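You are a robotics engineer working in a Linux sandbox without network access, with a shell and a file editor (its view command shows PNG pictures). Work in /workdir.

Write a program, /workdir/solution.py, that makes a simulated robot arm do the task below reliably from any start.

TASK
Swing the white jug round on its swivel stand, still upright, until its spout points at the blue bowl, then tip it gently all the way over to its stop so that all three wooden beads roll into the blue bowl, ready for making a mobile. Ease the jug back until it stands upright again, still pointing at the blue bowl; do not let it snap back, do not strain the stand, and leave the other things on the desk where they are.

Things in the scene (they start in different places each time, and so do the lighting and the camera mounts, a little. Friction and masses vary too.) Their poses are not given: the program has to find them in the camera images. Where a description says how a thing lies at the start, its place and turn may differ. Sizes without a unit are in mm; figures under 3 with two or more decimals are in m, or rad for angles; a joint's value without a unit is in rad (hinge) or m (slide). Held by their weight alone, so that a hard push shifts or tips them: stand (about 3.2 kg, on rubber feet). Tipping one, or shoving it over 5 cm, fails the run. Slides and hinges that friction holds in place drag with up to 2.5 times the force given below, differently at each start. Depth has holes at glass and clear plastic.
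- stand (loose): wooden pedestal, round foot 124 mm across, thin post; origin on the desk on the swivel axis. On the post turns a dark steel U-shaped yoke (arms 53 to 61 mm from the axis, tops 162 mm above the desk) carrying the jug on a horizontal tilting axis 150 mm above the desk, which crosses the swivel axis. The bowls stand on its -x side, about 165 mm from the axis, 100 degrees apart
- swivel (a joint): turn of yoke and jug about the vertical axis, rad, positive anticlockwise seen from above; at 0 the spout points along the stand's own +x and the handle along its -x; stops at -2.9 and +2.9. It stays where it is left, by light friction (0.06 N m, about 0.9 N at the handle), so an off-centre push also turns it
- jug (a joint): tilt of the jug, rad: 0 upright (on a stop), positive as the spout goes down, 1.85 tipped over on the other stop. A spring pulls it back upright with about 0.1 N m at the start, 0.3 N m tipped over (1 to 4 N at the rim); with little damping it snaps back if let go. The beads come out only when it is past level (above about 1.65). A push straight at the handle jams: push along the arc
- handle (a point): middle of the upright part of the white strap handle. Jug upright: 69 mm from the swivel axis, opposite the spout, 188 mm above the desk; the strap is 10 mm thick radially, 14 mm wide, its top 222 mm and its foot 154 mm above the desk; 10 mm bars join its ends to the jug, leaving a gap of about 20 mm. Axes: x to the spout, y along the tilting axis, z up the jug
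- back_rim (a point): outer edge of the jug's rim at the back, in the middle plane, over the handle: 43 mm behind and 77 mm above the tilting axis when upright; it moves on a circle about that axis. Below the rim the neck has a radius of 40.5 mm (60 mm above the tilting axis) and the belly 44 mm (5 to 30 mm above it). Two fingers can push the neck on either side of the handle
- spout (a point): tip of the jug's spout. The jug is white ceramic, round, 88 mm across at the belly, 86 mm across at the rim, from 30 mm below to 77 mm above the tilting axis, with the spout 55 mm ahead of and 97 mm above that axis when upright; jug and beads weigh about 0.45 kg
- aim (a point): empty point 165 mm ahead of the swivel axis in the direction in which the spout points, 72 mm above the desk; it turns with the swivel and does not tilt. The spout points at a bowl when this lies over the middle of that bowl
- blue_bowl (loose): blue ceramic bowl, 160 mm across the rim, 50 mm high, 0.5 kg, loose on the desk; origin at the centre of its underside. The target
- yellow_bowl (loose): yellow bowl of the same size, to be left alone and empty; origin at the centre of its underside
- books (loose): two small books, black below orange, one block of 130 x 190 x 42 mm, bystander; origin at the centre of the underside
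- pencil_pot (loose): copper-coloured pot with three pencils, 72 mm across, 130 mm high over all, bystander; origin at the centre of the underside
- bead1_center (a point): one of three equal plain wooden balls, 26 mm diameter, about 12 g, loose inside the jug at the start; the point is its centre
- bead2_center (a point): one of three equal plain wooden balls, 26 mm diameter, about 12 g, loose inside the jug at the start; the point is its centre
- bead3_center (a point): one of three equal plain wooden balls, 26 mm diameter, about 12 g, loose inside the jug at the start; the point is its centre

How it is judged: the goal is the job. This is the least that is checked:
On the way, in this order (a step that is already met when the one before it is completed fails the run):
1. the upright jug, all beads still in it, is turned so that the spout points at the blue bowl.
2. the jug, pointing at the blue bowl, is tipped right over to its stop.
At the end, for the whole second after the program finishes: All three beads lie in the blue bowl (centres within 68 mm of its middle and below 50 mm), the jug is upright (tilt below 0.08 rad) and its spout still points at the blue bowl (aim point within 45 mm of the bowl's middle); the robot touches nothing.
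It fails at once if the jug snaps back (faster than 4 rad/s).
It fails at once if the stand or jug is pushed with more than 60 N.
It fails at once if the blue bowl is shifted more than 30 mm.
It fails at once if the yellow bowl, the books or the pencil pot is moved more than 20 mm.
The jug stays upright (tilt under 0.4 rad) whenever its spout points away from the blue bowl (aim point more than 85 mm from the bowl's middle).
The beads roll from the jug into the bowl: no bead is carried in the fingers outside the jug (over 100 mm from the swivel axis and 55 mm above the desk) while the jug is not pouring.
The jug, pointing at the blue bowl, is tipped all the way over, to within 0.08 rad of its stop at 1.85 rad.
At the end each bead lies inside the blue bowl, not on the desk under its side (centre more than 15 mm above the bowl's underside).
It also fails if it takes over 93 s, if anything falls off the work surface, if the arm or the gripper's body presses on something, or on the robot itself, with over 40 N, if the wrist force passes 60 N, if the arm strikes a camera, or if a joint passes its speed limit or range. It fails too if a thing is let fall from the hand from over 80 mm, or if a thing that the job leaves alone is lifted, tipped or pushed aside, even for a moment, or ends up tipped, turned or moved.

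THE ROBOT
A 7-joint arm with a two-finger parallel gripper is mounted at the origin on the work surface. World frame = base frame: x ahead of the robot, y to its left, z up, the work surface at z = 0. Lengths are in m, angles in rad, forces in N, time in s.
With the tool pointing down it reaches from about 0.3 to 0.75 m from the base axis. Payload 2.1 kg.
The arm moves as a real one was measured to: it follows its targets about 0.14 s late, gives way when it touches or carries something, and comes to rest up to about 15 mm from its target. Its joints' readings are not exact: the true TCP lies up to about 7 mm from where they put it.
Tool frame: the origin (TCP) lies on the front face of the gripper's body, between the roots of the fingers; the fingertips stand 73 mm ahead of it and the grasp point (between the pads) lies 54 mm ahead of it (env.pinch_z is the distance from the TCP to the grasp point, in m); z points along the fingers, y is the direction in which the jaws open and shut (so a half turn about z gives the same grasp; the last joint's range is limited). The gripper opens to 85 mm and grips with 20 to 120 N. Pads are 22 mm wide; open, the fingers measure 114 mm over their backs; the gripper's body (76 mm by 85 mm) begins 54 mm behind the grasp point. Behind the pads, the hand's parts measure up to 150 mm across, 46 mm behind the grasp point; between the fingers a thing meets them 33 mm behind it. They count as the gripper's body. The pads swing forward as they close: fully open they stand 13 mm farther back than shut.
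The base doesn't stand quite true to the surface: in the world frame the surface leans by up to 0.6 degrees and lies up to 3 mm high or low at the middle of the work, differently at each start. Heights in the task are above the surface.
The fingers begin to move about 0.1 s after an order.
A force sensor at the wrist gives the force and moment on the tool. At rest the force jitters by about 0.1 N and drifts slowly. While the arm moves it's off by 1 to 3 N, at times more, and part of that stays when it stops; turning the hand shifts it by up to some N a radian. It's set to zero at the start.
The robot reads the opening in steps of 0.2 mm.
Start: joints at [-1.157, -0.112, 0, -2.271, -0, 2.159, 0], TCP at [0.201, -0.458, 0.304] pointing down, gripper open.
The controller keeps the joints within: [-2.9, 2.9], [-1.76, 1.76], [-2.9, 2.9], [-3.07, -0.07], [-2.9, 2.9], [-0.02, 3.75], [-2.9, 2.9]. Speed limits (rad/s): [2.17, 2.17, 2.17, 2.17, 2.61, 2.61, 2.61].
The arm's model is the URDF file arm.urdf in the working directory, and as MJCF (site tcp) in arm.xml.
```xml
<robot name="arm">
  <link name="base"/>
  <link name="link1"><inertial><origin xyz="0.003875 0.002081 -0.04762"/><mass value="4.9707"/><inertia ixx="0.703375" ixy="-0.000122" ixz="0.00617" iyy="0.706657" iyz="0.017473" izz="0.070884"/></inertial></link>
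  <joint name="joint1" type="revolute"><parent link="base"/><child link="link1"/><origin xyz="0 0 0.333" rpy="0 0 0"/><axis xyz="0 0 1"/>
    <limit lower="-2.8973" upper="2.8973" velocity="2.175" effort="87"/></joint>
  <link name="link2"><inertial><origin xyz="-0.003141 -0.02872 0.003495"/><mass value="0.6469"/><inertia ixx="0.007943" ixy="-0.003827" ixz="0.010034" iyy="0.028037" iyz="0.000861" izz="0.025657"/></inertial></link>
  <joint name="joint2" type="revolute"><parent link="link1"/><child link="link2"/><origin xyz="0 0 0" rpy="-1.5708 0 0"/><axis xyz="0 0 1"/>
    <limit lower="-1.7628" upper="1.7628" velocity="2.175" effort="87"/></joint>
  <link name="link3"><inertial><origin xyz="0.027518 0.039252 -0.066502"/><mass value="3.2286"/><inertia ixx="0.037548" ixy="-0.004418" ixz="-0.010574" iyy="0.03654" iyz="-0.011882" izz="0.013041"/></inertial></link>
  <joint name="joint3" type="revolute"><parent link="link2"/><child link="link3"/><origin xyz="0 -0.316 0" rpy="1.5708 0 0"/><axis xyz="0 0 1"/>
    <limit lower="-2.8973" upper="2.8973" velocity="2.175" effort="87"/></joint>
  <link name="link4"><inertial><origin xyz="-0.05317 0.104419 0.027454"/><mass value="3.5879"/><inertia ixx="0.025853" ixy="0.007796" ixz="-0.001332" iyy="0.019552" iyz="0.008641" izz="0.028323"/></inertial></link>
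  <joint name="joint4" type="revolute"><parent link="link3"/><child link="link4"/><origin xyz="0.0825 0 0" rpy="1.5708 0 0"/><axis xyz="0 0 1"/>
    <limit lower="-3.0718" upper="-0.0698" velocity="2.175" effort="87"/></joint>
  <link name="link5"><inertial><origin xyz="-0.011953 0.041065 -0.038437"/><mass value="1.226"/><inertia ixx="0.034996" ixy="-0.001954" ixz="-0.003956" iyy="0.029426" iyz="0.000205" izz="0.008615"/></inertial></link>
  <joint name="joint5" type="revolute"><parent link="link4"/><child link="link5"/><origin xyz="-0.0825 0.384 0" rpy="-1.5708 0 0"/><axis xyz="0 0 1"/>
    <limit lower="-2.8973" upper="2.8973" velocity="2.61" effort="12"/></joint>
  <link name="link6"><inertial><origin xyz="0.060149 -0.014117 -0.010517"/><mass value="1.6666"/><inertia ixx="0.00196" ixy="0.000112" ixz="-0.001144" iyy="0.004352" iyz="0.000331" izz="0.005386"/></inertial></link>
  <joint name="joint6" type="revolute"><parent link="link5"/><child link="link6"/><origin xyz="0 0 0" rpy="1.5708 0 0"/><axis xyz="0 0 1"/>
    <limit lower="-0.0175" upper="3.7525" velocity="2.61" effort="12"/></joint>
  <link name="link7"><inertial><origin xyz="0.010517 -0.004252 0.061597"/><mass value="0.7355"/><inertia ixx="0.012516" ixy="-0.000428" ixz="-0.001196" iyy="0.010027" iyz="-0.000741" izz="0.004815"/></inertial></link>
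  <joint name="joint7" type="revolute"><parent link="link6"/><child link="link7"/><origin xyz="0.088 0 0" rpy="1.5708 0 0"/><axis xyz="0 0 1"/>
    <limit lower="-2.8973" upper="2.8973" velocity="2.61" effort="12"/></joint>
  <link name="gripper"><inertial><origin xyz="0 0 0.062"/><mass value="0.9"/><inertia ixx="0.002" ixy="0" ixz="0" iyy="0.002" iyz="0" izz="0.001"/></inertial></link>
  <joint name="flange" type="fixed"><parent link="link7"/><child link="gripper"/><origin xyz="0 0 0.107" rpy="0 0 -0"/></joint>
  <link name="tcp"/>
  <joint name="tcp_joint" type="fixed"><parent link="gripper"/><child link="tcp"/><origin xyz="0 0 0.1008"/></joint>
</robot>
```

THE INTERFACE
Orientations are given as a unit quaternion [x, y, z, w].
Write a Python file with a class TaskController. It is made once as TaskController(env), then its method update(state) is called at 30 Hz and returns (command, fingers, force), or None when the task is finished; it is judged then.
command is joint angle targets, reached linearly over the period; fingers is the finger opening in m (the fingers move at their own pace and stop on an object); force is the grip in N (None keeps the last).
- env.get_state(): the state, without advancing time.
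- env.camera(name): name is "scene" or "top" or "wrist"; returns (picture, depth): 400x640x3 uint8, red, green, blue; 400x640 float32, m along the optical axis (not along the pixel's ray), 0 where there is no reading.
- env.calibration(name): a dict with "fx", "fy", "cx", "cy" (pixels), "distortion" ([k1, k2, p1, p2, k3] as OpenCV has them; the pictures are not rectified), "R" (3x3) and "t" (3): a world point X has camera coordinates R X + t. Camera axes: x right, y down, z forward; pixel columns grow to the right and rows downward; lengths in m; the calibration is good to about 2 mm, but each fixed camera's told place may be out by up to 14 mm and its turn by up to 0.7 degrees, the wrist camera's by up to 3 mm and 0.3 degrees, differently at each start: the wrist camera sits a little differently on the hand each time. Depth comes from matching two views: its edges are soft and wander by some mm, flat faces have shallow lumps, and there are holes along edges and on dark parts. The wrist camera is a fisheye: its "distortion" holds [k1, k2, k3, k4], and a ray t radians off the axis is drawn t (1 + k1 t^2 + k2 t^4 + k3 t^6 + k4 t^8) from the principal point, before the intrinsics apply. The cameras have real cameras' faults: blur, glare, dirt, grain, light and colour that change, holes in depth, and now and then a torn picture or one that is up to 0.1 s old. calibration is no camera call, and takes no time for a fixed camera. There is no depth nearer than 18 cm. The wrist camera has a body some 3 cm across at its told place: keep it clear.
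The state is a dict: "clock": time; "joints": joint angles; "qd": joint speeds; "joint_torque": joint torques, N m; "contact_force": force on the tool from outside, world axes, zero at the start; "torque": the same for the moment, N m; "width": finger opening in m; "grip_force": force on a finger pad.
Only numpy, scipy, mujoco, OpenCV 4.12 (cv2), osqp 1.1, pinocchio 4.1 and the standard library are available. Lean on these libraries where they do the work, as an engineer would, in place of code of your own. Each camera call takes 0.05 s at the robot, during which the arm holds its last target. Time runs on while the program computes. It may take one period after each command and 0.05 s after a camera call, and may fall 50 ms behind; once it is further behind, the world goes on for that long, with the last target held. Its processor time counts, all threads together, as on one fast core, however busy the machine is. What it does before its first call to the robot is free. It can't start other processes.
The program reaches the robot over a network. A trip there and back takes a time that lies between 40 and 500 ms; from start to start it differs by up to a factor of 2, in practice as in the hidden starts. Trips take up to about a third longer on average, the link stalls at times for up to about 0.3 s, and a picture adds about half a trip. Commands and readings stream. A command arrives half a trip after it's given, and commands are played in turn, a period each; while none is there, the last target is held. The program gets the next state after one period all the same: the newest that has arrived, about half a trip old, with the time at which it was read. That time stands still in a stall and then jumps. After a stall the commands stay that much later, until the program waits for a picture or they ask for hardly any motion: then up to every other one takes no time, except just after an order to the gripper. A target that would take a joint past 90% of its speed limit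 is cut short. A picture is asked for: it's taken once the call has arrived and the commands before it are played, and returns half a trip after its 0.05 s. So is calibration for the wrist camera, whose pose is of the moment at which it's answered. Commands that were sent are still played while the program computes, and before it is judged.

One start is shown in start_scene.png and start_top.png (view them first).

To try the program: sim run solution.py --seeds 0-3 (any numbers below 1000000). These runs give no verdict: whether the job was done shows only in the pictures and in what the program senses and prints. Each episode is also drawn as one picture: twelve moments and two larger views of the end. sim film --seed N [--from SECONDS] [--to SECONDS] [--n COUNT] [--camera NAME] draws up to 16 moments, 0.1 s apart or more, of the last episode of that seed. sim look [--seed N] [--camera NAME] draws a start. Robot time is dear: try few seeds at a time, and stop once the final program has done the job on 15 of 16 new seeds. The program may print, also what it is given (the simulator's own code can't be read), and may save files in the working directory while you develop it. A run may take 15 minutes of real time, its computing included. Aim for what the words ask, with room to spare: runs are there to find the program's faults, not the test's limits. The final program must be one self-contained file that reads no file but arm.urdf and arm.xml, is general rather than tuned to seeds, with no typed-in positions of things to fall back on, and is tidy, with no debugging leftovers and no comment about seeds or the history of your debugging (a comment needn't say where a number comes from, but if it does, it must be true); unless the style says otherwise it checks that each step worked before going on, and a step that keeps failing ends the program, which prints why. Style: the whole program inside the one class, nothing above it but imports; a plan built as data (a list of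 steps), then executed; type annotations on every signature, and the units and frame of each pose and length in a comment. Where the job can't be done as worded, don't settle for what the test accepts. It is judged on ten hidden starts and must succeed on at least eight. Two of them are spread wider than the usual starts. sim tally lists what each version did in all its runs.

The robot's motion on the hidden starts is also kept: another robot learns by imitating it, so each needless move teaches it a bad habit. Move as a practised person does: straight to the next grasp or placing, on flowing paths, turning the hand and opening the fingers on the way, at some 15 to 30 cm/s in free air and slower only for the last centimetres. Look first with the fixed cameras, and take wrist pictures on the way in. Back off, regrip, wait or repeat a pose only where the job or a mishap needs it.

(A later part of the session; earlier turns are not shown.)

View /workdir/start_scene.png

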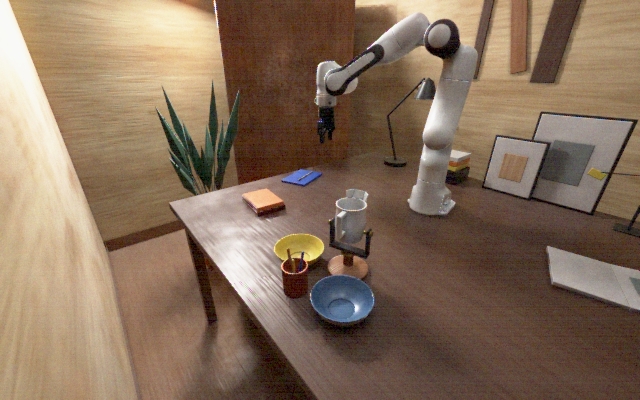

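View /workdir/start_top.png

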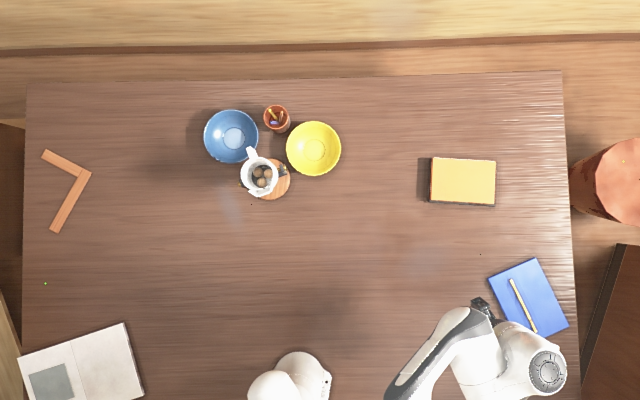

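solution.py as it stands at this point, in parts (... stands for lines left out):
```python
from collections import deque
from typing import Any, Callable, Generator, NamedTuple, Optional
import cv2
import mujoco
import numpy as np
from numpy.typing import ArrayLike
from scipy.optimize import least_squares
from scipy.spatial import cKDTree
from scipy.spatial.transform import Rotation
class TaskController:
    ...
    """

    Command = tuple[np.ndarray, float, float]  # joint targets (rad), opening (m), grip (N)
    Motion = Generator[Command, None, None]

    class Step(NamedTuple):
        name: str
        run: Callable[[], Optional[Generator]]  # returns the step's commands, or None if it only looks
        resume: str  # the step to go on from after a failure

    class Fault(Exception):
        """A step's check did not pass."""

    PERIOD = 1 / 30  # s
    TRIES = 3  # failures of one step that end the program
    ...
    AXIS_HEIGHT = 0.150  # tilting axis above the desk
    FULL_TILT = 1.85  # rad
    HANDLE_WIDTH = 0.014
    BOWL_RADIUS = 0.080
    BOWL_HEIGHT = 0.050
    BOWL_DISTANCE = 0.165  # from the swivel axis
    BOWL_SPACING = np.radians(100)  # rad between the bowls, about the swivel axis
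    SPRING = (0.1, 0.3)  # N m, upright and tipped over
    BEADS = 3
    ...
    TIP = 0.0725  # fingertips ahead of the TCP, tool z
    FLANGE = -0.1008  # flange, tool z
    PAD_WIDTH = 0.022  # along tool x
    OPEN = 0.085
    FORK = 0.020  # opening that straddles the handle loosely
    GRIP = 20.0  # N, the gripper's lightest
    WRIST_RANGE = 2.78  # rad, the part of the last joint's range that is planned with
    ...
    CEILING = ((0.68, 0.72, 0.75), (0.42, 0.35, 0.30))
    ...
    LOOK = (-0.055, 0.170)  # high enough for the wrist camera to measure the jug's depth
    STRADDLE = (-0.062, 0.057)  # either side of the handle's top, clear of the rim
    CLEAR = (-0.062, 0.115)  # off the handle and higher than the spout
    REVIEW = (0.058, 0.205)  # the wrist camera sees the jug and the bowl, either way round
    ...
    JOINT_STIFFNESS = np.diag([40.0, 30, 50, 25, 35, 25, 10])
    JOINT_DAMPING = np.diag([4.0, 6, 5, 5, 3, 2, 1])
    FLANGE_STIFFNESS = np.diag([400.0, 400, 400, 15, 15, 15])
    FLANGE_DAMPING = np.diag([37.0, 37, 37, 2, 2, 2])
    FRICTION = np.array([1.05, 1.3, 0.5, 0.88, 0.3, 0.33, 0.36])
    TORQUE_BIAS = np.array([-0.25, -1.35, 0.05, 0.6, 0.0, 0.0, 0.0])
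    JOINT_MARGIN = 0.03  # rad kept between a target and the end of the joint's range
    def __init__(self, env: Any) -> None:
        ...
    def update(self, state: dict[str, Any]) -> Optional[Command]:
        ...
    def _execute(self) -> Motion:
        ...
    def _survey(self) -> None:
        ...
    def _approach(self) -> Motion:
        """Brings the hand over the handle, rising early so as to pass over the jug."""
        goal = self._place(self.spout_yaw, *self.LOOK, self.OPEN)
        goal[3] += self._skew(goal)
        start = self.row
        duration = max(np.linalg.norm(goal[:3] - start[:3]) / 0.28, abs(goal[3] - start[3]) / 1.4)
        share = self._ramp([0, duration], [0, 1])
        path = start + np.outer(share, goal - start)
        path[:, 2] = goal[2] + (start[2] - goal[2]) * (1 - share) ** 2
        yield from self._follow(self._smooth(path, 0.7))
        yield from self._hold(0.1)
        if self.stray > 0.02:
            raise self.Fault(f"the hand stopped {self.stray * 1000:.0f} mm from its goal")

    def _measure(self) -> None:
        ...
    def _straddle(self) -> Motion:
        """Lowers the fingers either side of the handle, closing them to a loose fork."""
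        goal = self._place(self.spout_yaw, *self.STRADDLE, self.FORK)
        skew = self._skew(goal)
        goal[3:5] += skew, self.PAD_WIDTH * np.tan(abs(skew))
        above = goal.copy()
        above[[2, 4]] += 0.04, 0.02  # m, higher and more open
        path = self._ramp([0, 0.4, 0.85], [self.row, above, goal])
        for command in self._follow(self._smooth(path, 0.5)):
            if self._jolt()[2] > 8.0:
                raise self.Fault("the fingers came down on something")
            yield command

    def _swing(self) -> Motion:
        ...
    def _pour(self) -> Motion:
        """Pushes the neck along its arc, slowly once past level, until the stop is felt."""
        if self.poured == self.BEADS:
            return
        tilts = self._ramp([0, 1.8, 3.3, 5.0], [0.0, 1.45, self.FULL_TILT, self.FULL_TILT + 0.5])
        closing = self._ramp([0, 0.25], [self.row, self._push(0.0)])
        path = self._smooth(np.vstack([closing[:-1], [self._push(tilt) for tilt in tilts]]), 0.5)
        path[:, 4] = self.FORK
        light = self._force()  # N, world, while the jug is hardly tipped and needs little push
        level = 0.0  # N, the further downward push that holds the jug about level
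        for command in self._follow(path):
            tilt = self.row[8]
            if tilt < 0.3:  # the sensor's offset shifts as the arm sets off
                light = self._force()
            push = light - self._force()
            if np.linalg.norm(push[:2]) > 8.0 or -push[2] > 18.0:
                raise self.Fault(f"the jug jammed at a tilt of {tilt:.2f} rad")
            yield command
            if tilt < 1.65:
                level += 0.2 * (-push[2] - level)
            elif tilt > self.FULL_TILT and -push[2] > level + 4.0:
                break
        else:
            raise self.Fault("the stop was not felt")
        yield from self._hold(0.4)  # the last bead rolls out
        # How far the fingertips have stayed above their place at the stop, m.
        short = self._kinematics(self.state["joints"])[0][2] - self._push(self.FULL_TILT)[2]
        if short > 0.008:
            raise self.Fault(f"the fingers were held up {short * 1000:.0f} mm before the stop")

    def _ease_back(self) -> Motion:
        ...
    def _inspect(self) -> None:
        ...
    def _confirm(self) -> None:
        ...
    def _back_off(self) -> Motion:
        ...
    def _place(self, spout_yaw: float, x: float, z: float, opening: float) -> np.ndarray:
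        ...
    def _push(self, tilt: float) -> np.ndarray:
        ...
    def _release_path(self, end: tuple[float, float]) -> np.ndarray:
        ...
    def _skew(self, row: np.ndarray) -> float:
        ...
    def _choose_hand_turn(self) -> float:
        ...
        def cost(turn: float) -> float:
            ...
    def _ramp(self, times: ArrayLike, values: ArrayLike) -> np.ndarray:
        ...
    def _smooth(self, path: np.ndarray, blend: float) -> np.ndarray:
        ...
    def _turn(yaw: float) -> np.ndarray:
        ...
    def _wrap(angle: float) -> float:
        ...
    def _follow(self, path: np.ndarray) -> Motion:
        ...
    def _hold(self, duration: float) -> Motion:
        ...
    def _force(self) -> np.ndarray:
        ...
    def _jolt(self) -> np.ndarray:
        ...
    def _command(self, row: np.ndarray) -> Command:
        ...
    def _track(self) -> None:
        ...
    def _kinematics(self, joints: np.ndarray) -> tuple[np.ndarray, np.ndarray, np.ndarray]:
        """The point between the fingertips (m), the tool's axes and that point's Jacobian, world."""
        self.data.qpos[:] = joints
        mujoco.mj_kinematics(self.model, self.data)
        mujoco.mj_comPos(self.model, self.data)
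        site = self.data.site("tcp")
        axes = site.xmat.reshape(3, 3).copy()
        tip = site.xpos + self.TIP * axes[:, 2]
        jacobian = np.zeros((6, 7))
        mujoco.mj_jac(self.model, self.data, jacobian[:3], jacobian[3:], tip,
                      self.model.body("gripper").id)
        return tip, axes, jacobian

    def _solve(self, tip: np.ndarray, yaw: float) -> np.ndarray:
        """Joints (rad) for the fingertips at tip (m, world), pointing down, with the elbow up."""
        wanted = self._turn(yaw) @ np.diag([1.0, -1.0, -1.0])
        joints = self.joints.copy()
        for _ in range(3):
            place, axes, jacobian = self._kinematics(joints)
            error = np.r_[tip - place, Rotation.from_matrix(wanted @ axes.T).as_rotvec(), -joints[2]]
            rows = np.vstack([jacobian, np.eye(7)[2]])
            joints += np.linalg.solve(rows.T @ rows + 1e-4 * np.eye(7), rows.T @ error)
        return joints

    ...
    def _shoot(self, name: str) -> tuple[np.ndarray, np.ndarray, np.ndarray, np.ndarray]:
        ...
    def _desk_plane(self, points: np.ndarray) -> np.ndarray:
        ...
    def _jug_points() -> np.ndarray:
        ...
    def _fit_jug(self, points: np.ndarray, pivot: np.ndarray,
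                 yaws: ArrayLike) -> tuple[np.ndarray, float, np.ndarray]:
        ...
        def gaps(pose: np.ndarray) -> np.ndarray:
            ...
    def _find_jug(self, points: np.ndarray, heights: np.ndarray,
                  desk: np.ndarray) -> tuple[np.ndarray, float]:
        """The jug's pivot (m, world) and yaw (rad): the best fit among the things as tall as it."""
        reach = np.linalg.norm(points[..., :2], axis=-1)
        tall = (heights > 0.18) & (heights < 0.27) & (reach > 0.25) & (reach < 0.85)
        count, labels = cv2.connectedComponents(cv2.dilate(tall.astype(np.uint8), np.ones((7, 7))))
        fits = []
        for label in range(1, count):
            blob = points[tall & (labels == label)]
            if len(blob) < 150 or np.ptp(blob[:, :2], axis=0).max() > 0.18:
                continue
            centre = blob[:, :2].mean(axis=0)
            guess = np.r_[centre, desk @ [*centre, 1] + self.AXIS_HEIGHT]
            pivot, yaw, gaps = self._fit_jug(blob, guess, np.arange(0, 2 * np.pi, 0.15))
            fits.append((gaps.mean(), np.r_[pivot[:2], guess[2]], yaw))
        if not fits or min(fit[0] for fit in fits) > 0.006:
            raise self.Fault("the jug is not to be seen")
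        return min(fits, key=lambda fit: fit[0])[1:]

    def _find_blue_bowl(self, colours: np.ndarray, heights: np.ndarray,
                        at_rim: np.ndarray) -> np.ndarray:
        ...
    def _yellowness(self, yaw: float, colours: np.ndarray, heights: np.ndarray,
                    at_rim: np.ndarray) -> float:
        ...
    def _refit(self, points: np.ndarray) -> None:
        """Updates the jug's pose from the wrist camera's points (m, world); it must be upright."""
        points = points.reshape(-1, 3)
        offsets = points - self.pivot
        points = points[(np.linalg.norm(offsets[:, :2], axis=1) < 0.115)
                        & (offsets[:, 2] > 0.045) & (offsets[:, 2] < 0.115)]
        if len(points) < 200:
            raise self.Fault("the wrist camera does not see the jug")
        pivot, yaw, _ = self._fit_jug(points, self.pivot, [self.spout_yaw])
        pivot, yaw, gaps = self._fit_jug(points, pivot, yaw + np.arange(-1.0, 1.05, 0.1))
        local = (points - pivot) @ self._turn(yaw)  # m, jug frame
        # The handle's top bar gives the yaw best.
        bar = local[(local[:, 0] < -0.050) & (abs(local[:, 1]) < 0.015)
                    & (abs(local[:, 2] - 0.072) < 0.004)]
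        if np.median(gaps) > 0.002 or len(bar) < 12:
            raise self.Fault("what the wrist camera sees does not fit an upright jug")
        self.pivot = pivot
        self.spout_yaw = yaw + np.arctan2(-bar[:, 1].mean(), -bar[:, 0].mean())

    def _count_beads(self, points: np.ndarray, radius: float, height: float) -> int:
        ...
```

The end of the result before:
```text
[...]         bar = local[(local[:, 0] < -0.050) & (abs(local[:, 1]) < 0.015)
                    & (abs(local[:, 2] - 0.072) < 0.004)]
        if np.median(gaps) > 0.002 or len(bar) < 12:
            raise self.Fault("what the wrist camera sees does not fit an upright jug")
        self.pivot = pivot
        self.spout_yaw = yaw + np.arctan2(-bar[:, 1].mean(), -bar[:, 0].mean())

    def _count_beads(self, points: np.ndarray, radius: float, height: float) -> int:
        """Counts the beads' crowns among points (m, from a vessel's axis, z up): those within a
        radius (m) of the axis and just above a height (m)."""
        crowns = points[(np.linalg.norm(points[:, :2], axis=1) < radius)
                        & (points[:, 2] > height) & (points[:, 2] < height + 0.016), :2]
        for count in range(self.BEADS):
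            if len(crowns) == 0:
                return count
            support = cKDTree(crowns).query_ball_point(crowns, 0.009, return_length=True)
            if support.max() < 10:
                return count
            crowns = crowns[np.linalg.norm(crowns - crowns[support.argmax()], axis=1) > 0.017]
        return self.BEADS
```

```bash
cd /workdir; python - <<'E'
s=open('solution.py').read()
def rep(a,b):
    global s
    assert s.count(a)==1,(s.count(a),a); s=s.replace(a,b)
def between(a,b,new):
    global s
    i=s.index(a); j=s.index(b,i); s=s[:i]+new+s[j:]
rep("# returns the step's commands, or None if it only looks","# gives its commands, or None if it only looks")
rep("The point between the fingertips (m), the tool's axes and that point's Jacobian, world.","The point between the fingertips (m), the tool's axes and the Jacobian there, world.")
rep("            error = np.r_[tip - place, Rotation.from_matrix(wanted @ axes.T).as_rotvec(), -joints[2]]\n","            twist = Rotation.from_matrix(wanted @ axes.T).as_rotvec()\n            error = np.r_[tip - place, twist, -joints[2]]\n")
rep("goal[3] += self._skew(goal)","goal[3] += self._skew(goal[:3], goal[3])")
rep("skew = self._skew(goal)","skew = self._skew(goal[:3], goal[3])")
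between("    def _skew","    def _ramp",'''    def _skew(self, tip: np.ndarray, yaw: float) -> float:
        """What to add to the hand's yaw (rad) at tip (m, world) to keep the last joint in range."""
        wrist = np.arctan2(tip[1], tip[0]) - yaw
        return wrist - np.clip(wrist, -self.WRIST_RANGE, self.WRIST_RANGE)

    def _choose_hand_turn(self) -> float:
        """The half turns (rad) that keep the hand square to the jug while it pours, and as
        nearly so as the last joint allows where the swing begins."""
        def skew(spout_yaw: float, x: float, turn: float) -> float:
            tip = self.pivot + self._turn(spout_yaw)[:, 0] * x  # x: m, yoke frame
            return abs(self._skew(tip, spout_yaw + turn))

        def cost(turn: float) -> float:
            back = self.STRADDLE[0]
            pouring = max(skew(self.bowl_yaw, x, turn) for x in (back, -back))
            return 10 * pouring + skew(self.spout_yaw, back, turn) + abs(self.spout_yaw + turn) / 100

        return min(np.pi * np.arange(-4, 5), key=cost)

''')
rep("            return 10 * pouring + skew(self.spout_yaw, back, turn) + abs(self.spout_yaw + turn) / 100\n","            starting = skew(self.spout_yaw, back, turn)\n            return 10 * pouring + starting + 0.01 * abs(self.spout_yaw + turn)\n")
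open('solution.py','w').write(s)
E
awk 'length>100' solution.py
python - <<'E'
import pickle,glob,numpy as np
src=open('solution.py').read().replace("        if np.median(gaps) >","        print(' gap %.2f bar %d'%(np.median(gaps)*1e3,len(bar)),end='')\n        if np.median(gaps) >").replace("            centre = blob","            NB.append(len(blob))\n            centre = blob")
NB=[];exec(src)
class Env:
    def camera(s,n): return s.f[0],s.f[1]
    def calibration(s,n): return s.f[2]
e=Env(); t=TaskController(e)
for f in sorted(glob.glob('logs/d_*')):
    L,P=pickle.load(open(f,'rb')); e.f=P[0][2:]; t._survey(); assert abs(t.hand_turn-L[0]['turn'])<1e-6; e.f=P[1][2:]; t._measure(); p=t.pivot; e.f=P[2][2:]; t._inspect(); print(' ',((t.pivot-p)*1e3).round(1))
for f in glob.glob('tops/*'): e.f=pickle.load(open(f,'rb')); t._survey()
print(sorted(NB))
E
```

```text
 gap 1.33 bar 84 gap 3.56 bar 12
Traceback (most recent call last):
  File "<stdin>", line 9, in <module>
  File "<string>", line 261, in _inspect
  File "<string>", line 575, in _refit
TaskController.Fault: what the wrist camera sees does not fit an upright jug
```

```bash
cd /workdir; cat > off3.py <<'E'
import pickle,glob,numpy as np
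src=open('solution.py').read().replace("        if np.median(gaps) >","        print(' gap %.2f bar %d'%(np.median(gaps)*1e3,len(bar)),end='')\n        if np.median(gaps) >").replace("            centre = blob","            NB.append(len(blob))\n            centre = blob")
NB=[];exec(src)
class Env:
    def camera(s,n): return s.f[0],s.f[1]
    def calibration(s,n): return s.f[2]
e=Env(); t=TaskController(e)
for f in sorted(glob.glob('logs/d_*')):
    L,P=pickle.load(open(f,'rb')); e.f=P[0][2:]; t._survey(); assert abs(t.hand_turn-L[0]['turn'])<1e-6; e.f=P[1][2:]; t._measure(); p=t.pivot; e.f=P[2][2:]; t.spout_yaw=t.bowl_yaw; t._inspect(); print(' ',((t.pivot-p)*1e3).round(1))
for f in sorted(glob.glob('logs/p_*')):
    P=pickle.load(open(f,'rb'))['pics']; e.f=P[0][1:4]; t._survey(); e.f=P[1][1:4]; t._measure(); print()
for f in glob.glob('tops/*'): e.f=pickle.load(open(f,'rb')); t._survey()
print(sorted(NB))
E
python off3.py
```

```text
 gap 1.33 bar 84 gap 1.56 bar 51  [-1.5  3.5  0.6]
 gap 1.37 bar 85 gap 1.14 bar 35  [2.2 7.4 0.3]
 gap 1.37 bar 78 gap 1.26 bar 32  [-4.4 -6.8 -0.3]
 gap 1.61 bar 84 gap 1.51 bar 29  [-5.4 -8.6 -0.4]
 gap 1.42 bar 94
 gap 1.47 bar 92
 gap 1.32 bar 78
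[257, 280, 282, 286, 286, 329, 331, 331, 331, 335, 339, 340, 342, 343, 344, 344, 346, 350, 352, 367, 369, 377, 394, 394, 395, 396, 412, 417, 422, 425, 427, 427, 427, 440, 443, 446, 467, 480, 518]
```

```bash
cd /workdir; sed -i 's/np.median(gaps) > 0.002 or/np.median(gaps) > 0.0027 or/; s/# The handle.s top bar gives the yaw best./# The top bar of the handle gives the yaw best, and is at this height only when upright./' solution.py; awk 'length>100' solution.py; sim run solution.py --seeds 2000-2007
```

```text
seed 2000: ran (19.42 s, 0.16 s of it while the program computed)
  peaks (forces smoothed over 0.04 s; joint_speed as a share of its limit): {'wrist_N': 10.84, 'joint_speed': 0.48}
  printed:
    Done: 3 beads in the bowl, jug upright, aim 8 mm off.
seed 2001: ran (18.58 s, 0.12 s of it while the program computed)
  peaks (forces smoothed over 0.04 s; joint_speed as a share of its limit): {'wrist_N': 9.59, 'joint_speed': 0.46}
  printed:
    Done: 3 beads in the bowl, jug upright, aim 0 mm off.
seed 2002: ran (18.57 s, 0.12 s of it while the program computed)
  peaks (forces smoothed over 0.04 s; joint_speed as a share of its limit): {'wrist_N': 10.94, 'joint_speed': 0.54}
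  printed:
    Done: 3 beads in the bowl, jug upright, aim 5 mm off.
seed 2003: ran (18.0 s, 0.08 s of it while the program computed)
  peaks (forces smoothed over 0.04 s; joint_speed as a share of its limit): {'wrist_N': 10.53, 'joint_speed': 0.53}
  printed:
    Done: 3 beads in the bowl, jug upright, aim 5 mm off.
seed 2004: ran (18.29 s, 0.28 s of it while the program computed)
  peaks (forces smoothed over 0.04 s; joint_speed as a share of its limit): {'wrist_N': 8.32, 'joint_speed': 0.47}
  printed:
    Done: 3 beads in the bowl, jug upright, aim 5 mm off.
seed 2005: ran (18.45 s, 0.12 s of it while the program computed)
  peaks (forces smoothed over 0.04 s; joint_speed as a share of its limit): {'wrist_N': 10.32, 'joint_speed': 0.56}
  printed:
    Done: 3 beads in the bowl, jug upright, aim 5 mm off.
seed 2006: ran (19.35 s, 0.13 s of it while the program computed)
  peaks (forces smoothed over 0.04 s; joint_speed as a share of its limit): {'wrist_N': 9.09, 'joint_speed': 0.48}
  printed:
    Done: 3 beads in the bowl, jug upright, aim 5 mm off.
seed 2007: ran (18.59 s, 0.17 s of it while the program computed)
  peaks (forces smoothed over 0.04 s; joint_speed as a share of its limit): {'wrist_N': 9.07, 'joint_speed': 0.49}
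  printed:
    Done: 3 beads in the bowl, jug upright, aim 2 mm off.
seed 2000 drawn, picture: /workdir/pics/film_61_2000.png
seed 2001 drawn, picture: /workdir/pics/film_61_2001.png
seed 2002 drawn, picture: /workdir/pics/film_61_2002.png
seed 2003 drawn, picture: /workdir/pics/film_61_2003.png
seed 2004 drawn, picture: /workdir/pics/film_61_2004.png
seed 2005 drawn, picture: /workdir/pics/film_61_2005.png
seed 2006 drawn, picture: /workdir/pics/film_61_2006.png
seed 2007 drawn, picture: /workdir/pics/film_61_2007.png
8 run
```

```bash
cd /workdir; sim run solution.py --seeds 2008-2015 | grep -v 'printed\|drawn'; python - <<'E'
import cv2,glob,numpy as np
fs=sorted(glob.glob('pics/film_*_20??.png'),key=lambda f:f[-8:]); print(len(fs))
ims=[cv2.imread(f) for f in fs]
cv2.imwrite('pics/a.png',np.vstack([np.hstack([cv2.resize(i[675:,:600],(480,360)) for i in ims[r:r+4]]) for r in range(0,16,4)]))
def c(i):
    return cv2.resize(np.hstack([i[60:200,90:230],i[510:650,990:1130]]),None,fx=1.7,fy=1.7,interpolation=cv2.INTER_CUBIC)
cv2.imwrite('pics/b.png',np.vstack([np.hstack([c(i) for i in ims[r:r+4]]) for r in range(0,16,4)]))
E
sim film --seed 2000 --from 7.5 --to 17 --n 16; sim tally solution.py
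```

View /workdir/pics/a.png

View /workdir/pics/b.png

```text
seed 2008: ran (19.12 s, 0.13 s of it while the program computed)
  peaks (forces smoothed over 0.04 s; joint_speed as a share of its limit): {'wrist_N': 9.99, 'joint_speed': 0.56}
    Done: 3 beads in the bowl, jug upright, aim 7 mm off.
seed 2009: ran (19.21 s, 0.12 s of it while the program computed)
  peaks (forces smoothed over 0.04 s; joint_speed as a share of its limit): {'wrist_N': 8.0, 'joint_speed': 0.49}
    Done: 3 beads in the bowl, jug upright, aim 2 mm off.
seed 2010: ran (18.01 s, 0.11 s of it while the program computed)
  peaks (forces smoothed over 0.04 s; joint_speed as a share of its limit): {'wrist_N': 8.6, 'joint_speed': 0.47}
    Done: 3 beads in the bowl, jug upright, aim 2 mm off.
seed 2011: ran (18.13 s, 0.12 s of it while the program computed)
  peaks (forces smoothed over 0.04 s; joint_speed as a share of its limit): {'wrist_N': 11.94, 'joint_speed': 0.49}
    Done: 3 beads in the bowl, jug upright, aim 0 mm off.
seed 2012: ran (19.15 s, 0.12 s of it while the program computed)
  peaks (forces smoothed over 0.04 s; joint_speed as a share of its limit): {'wrist_N': 9.65, 'joint_speed': 0.52}
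    Done: 3 beads in the bowl, jug upright, aim 6 mm off.
seed 2013: ran (18.42 s, 0.12 s of it while the program computed)
  peaks (forces smoothed over 0.04 s; joint_speed as a share of its limit): {'wrist_N': 9.9, 'joint_speed': 0.46}
    Done: 3 beads in the bowl, jug upright, aim 1 mm off.
seed 2014: ran (18.38 s, 0.12 s of it while the program computed)
  peaks (forces smoothed over 0.04 s; joint_speed as a share of its limit): {'wrist_N': 10.2, 'joint_speed': 0.48}
    Done: 3 beads in the bowl, jug upright, aim 8 mm off.
seed 2015: ran (17.71 s, 0.1 s of it while the program computed)
  peaks (forces smoothed over 0.04 s; joint_speed as a share of its limit): {'wrist_N': 8.38, 'joint_speed': 0.55}
    Done: 3 beads in the bowl, jug upright, aim 7 mm off.
8 run
16
picture: /workdir/pics/part_3_2000.png
version 1, capture.py: 8 runs, on seeds 0-7; peak wrist force 0 N, highest fall 0 mm, largest shift of a thing to be left alone 0 mm
version 2, proto.py: 3 runs, on seeds 0-2; peak wrist force 1 N, highest fall 0 mm, largest shift of a thing to be left alone 0 mm
version 3, dev.py: 1 runs, on seeds 0; peak wrist force 10 N, highest fall 88 mm, largest shift of a thing to be left alone 0 mm
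version 4, dev.py: 4 runs, on seeds 1-4; peak wrist force 11 N, highest fall 103 mm, largest shift of a thing to be left alone 0 mm
version 5, cap2.py: 32 runs, on seeds 100-131; peak wrist force 0 N, highest fall 0 mm, largest shift of a thing to be left alone 0 mm
version 6, dev.py: 4 runs, on seeds 103,109,112,116; peak wrist force 12 N, highest fall 82 mm, largest shift of a thing to be left alone 0 mm
version 7, inject.py: 1 runs, on seeds 122; peak wrist force 10 N, highest fall 81 mm, largest shift of a thing to be left alone 0 mm
version 8, solution.py as it stands: 16 runs, on seeds 2000-2015; peak wrist force 12 N, highest fall 100 mm, largest shift of a thing to be left alone 0 mm
```

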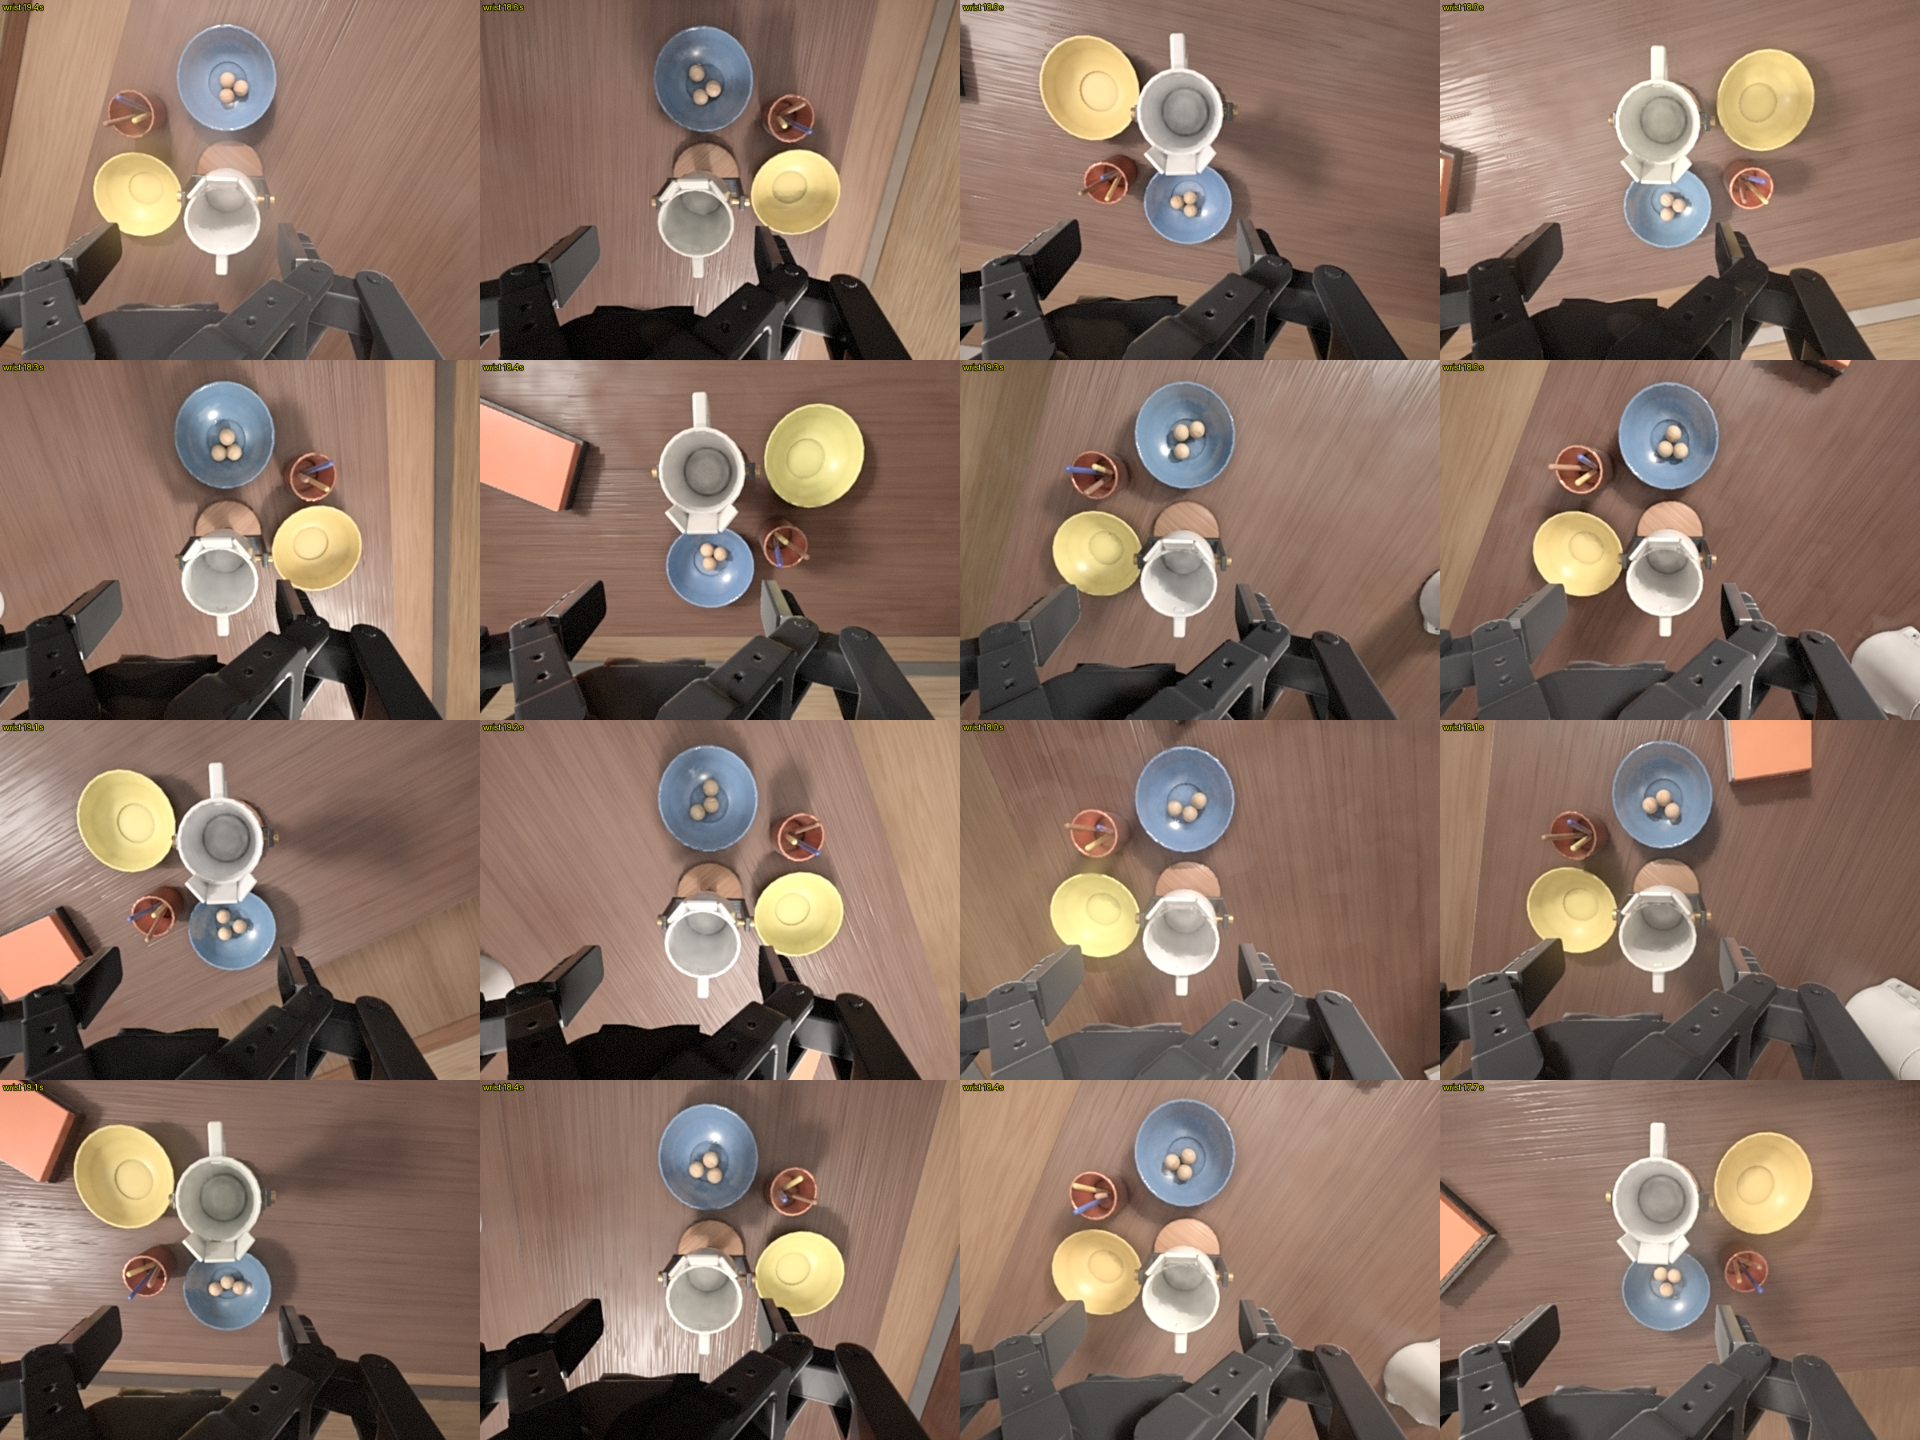

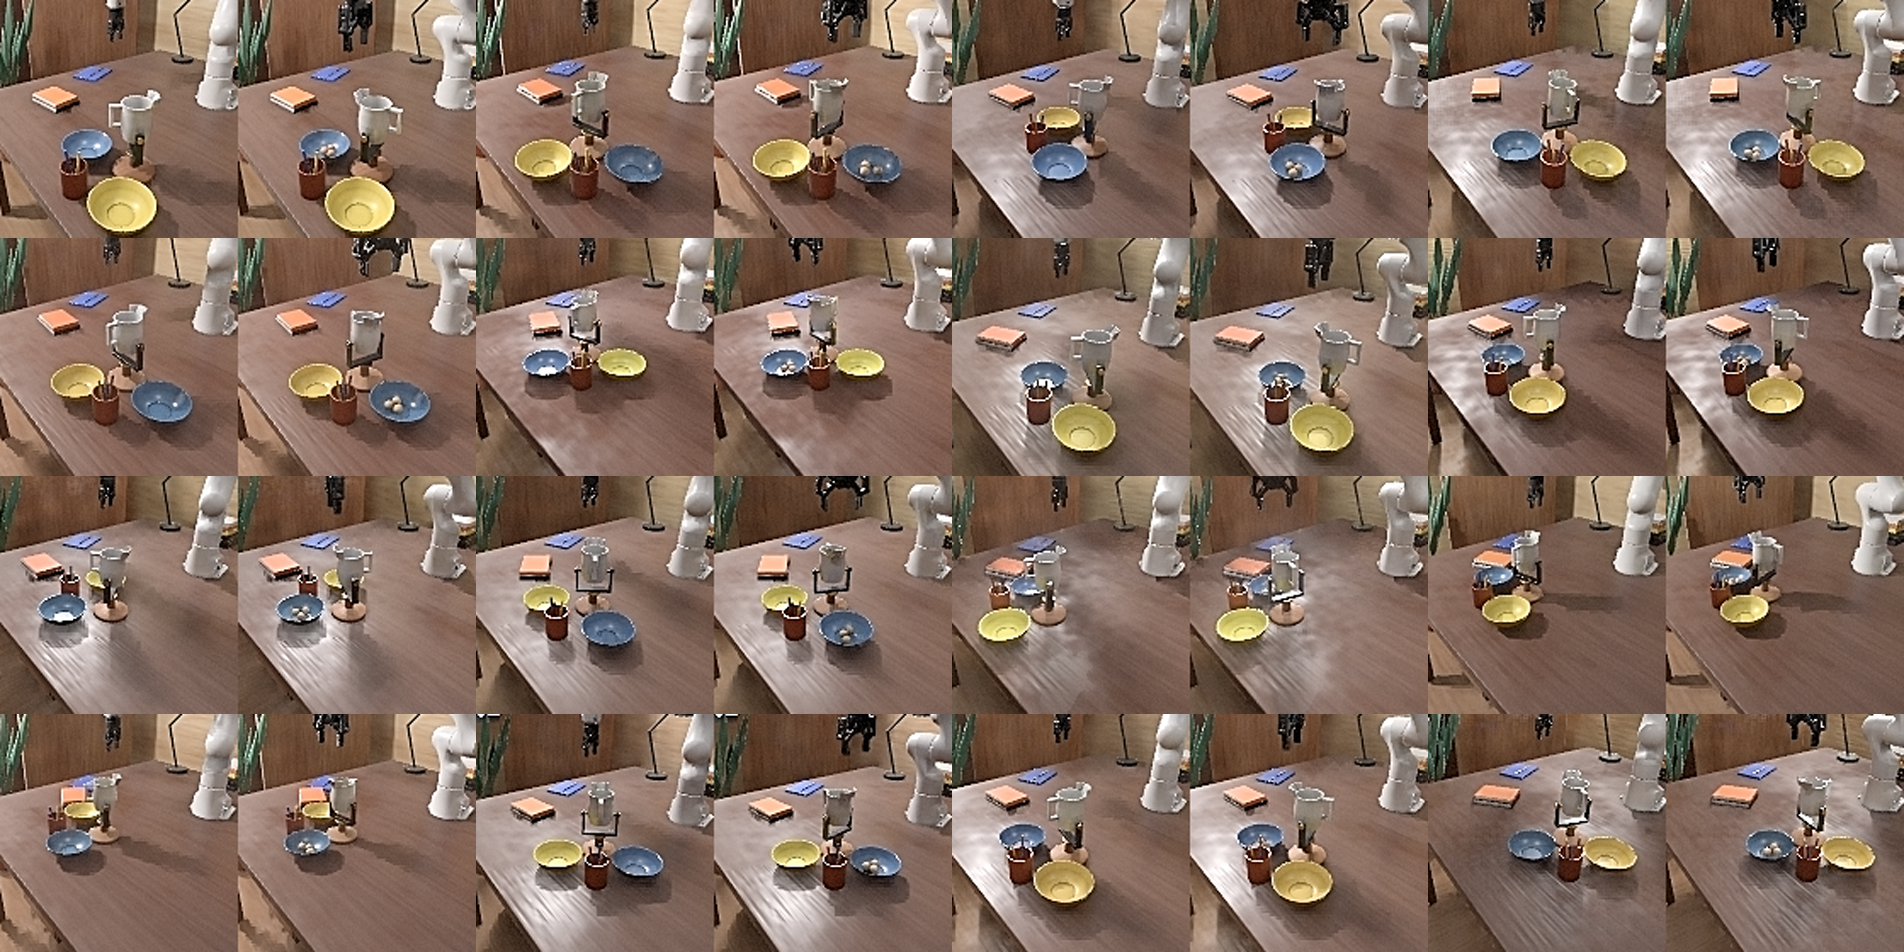

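```bash
cd /workdir; for s in 0 1 2; do (sed 's/\[0, 1.8, 3.3, 5.0\], \[0.0, 1.45, self.FULL_TILT, self.FULL_TILT + 0.5\]/[0, 2.0, 7.5, 9.2], [0.0, 1.55, self.FULL_TILT, self.FULL_TILT + 0.5]/' solution.py; echo "# $s") > slow$s.py; sim run slow$s.py --seeds $s | grep -v 'drawn' & done; wait; sim tally | tail -3
```

```text
seed 2: ran (23.73 s, 0.09 s of it while the program computed)
  peaks (forces smoothed over 0.04 s; joint_speed as a share of its limit): {'wrist_N': 11.0, 'joint_speed': 0.5}
  printed:
    Done: 3 beads in the bowl, jug upright, aim 7 mm off.
1 run
seed 1: ran (23.75 s, 0.19 s of it while the program computed)
  peaks (forces smoothed over 0.04 s; joint_speed as a share of its limit): {'wrist_N': 8.92, 'joint_speed': 0.47}
  printed:
    Done: 3 beads in the bowl, jug upright, aim 0 mm off.
1 run
seed 0: ran (23.06 s, 0.14 s of it while the program computed)
  peaks (forces smoothed over 0.04 s; joint_speed as a share of its limit): {'wrist_N': 9.51, 'joint_speed': 0.56}
  printed:
    Done: 3 beads in the bowl, jug upright, aim 1 mm off.
1 run
version 9, slow2.py: 1 runs, on seeds 2; peak wrist force 11 N, highest fall 105 mm, largest shift of a thing to be left alone 0 mm
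version 10, slow1.py: 1 runs, on seeds 1; peak wrist force 9 N, highest fall 111 mm, largest shift of a thing to be left alone 0 mm
version 11, slow0.py: 1 runs, on seeds 0; peak wrist force 10 N, highest fall 90 mm, largest shift of a thing to be left alone 0 mm
```

```bash
cd /workdir; sim tally solution.py | grep 'as it stands'; mkdir -p scratch; for f in *.py; do [ $f = solution.py ] || mv $f scratch/; done; mv data logs tops *.txt cap.log scratch/; rm -rf __pycache__; ls
```

```text
version 8, solution.py as it stands: 16 runs, on seeds 2000-2015; peak wrist force 12 N, highest fall 100 mm, largest shift of a thing to be left alone 0 mm
arm.urdf
arm.xml
pics
scratch
solution.py
start_scene.png
start_top.png
```

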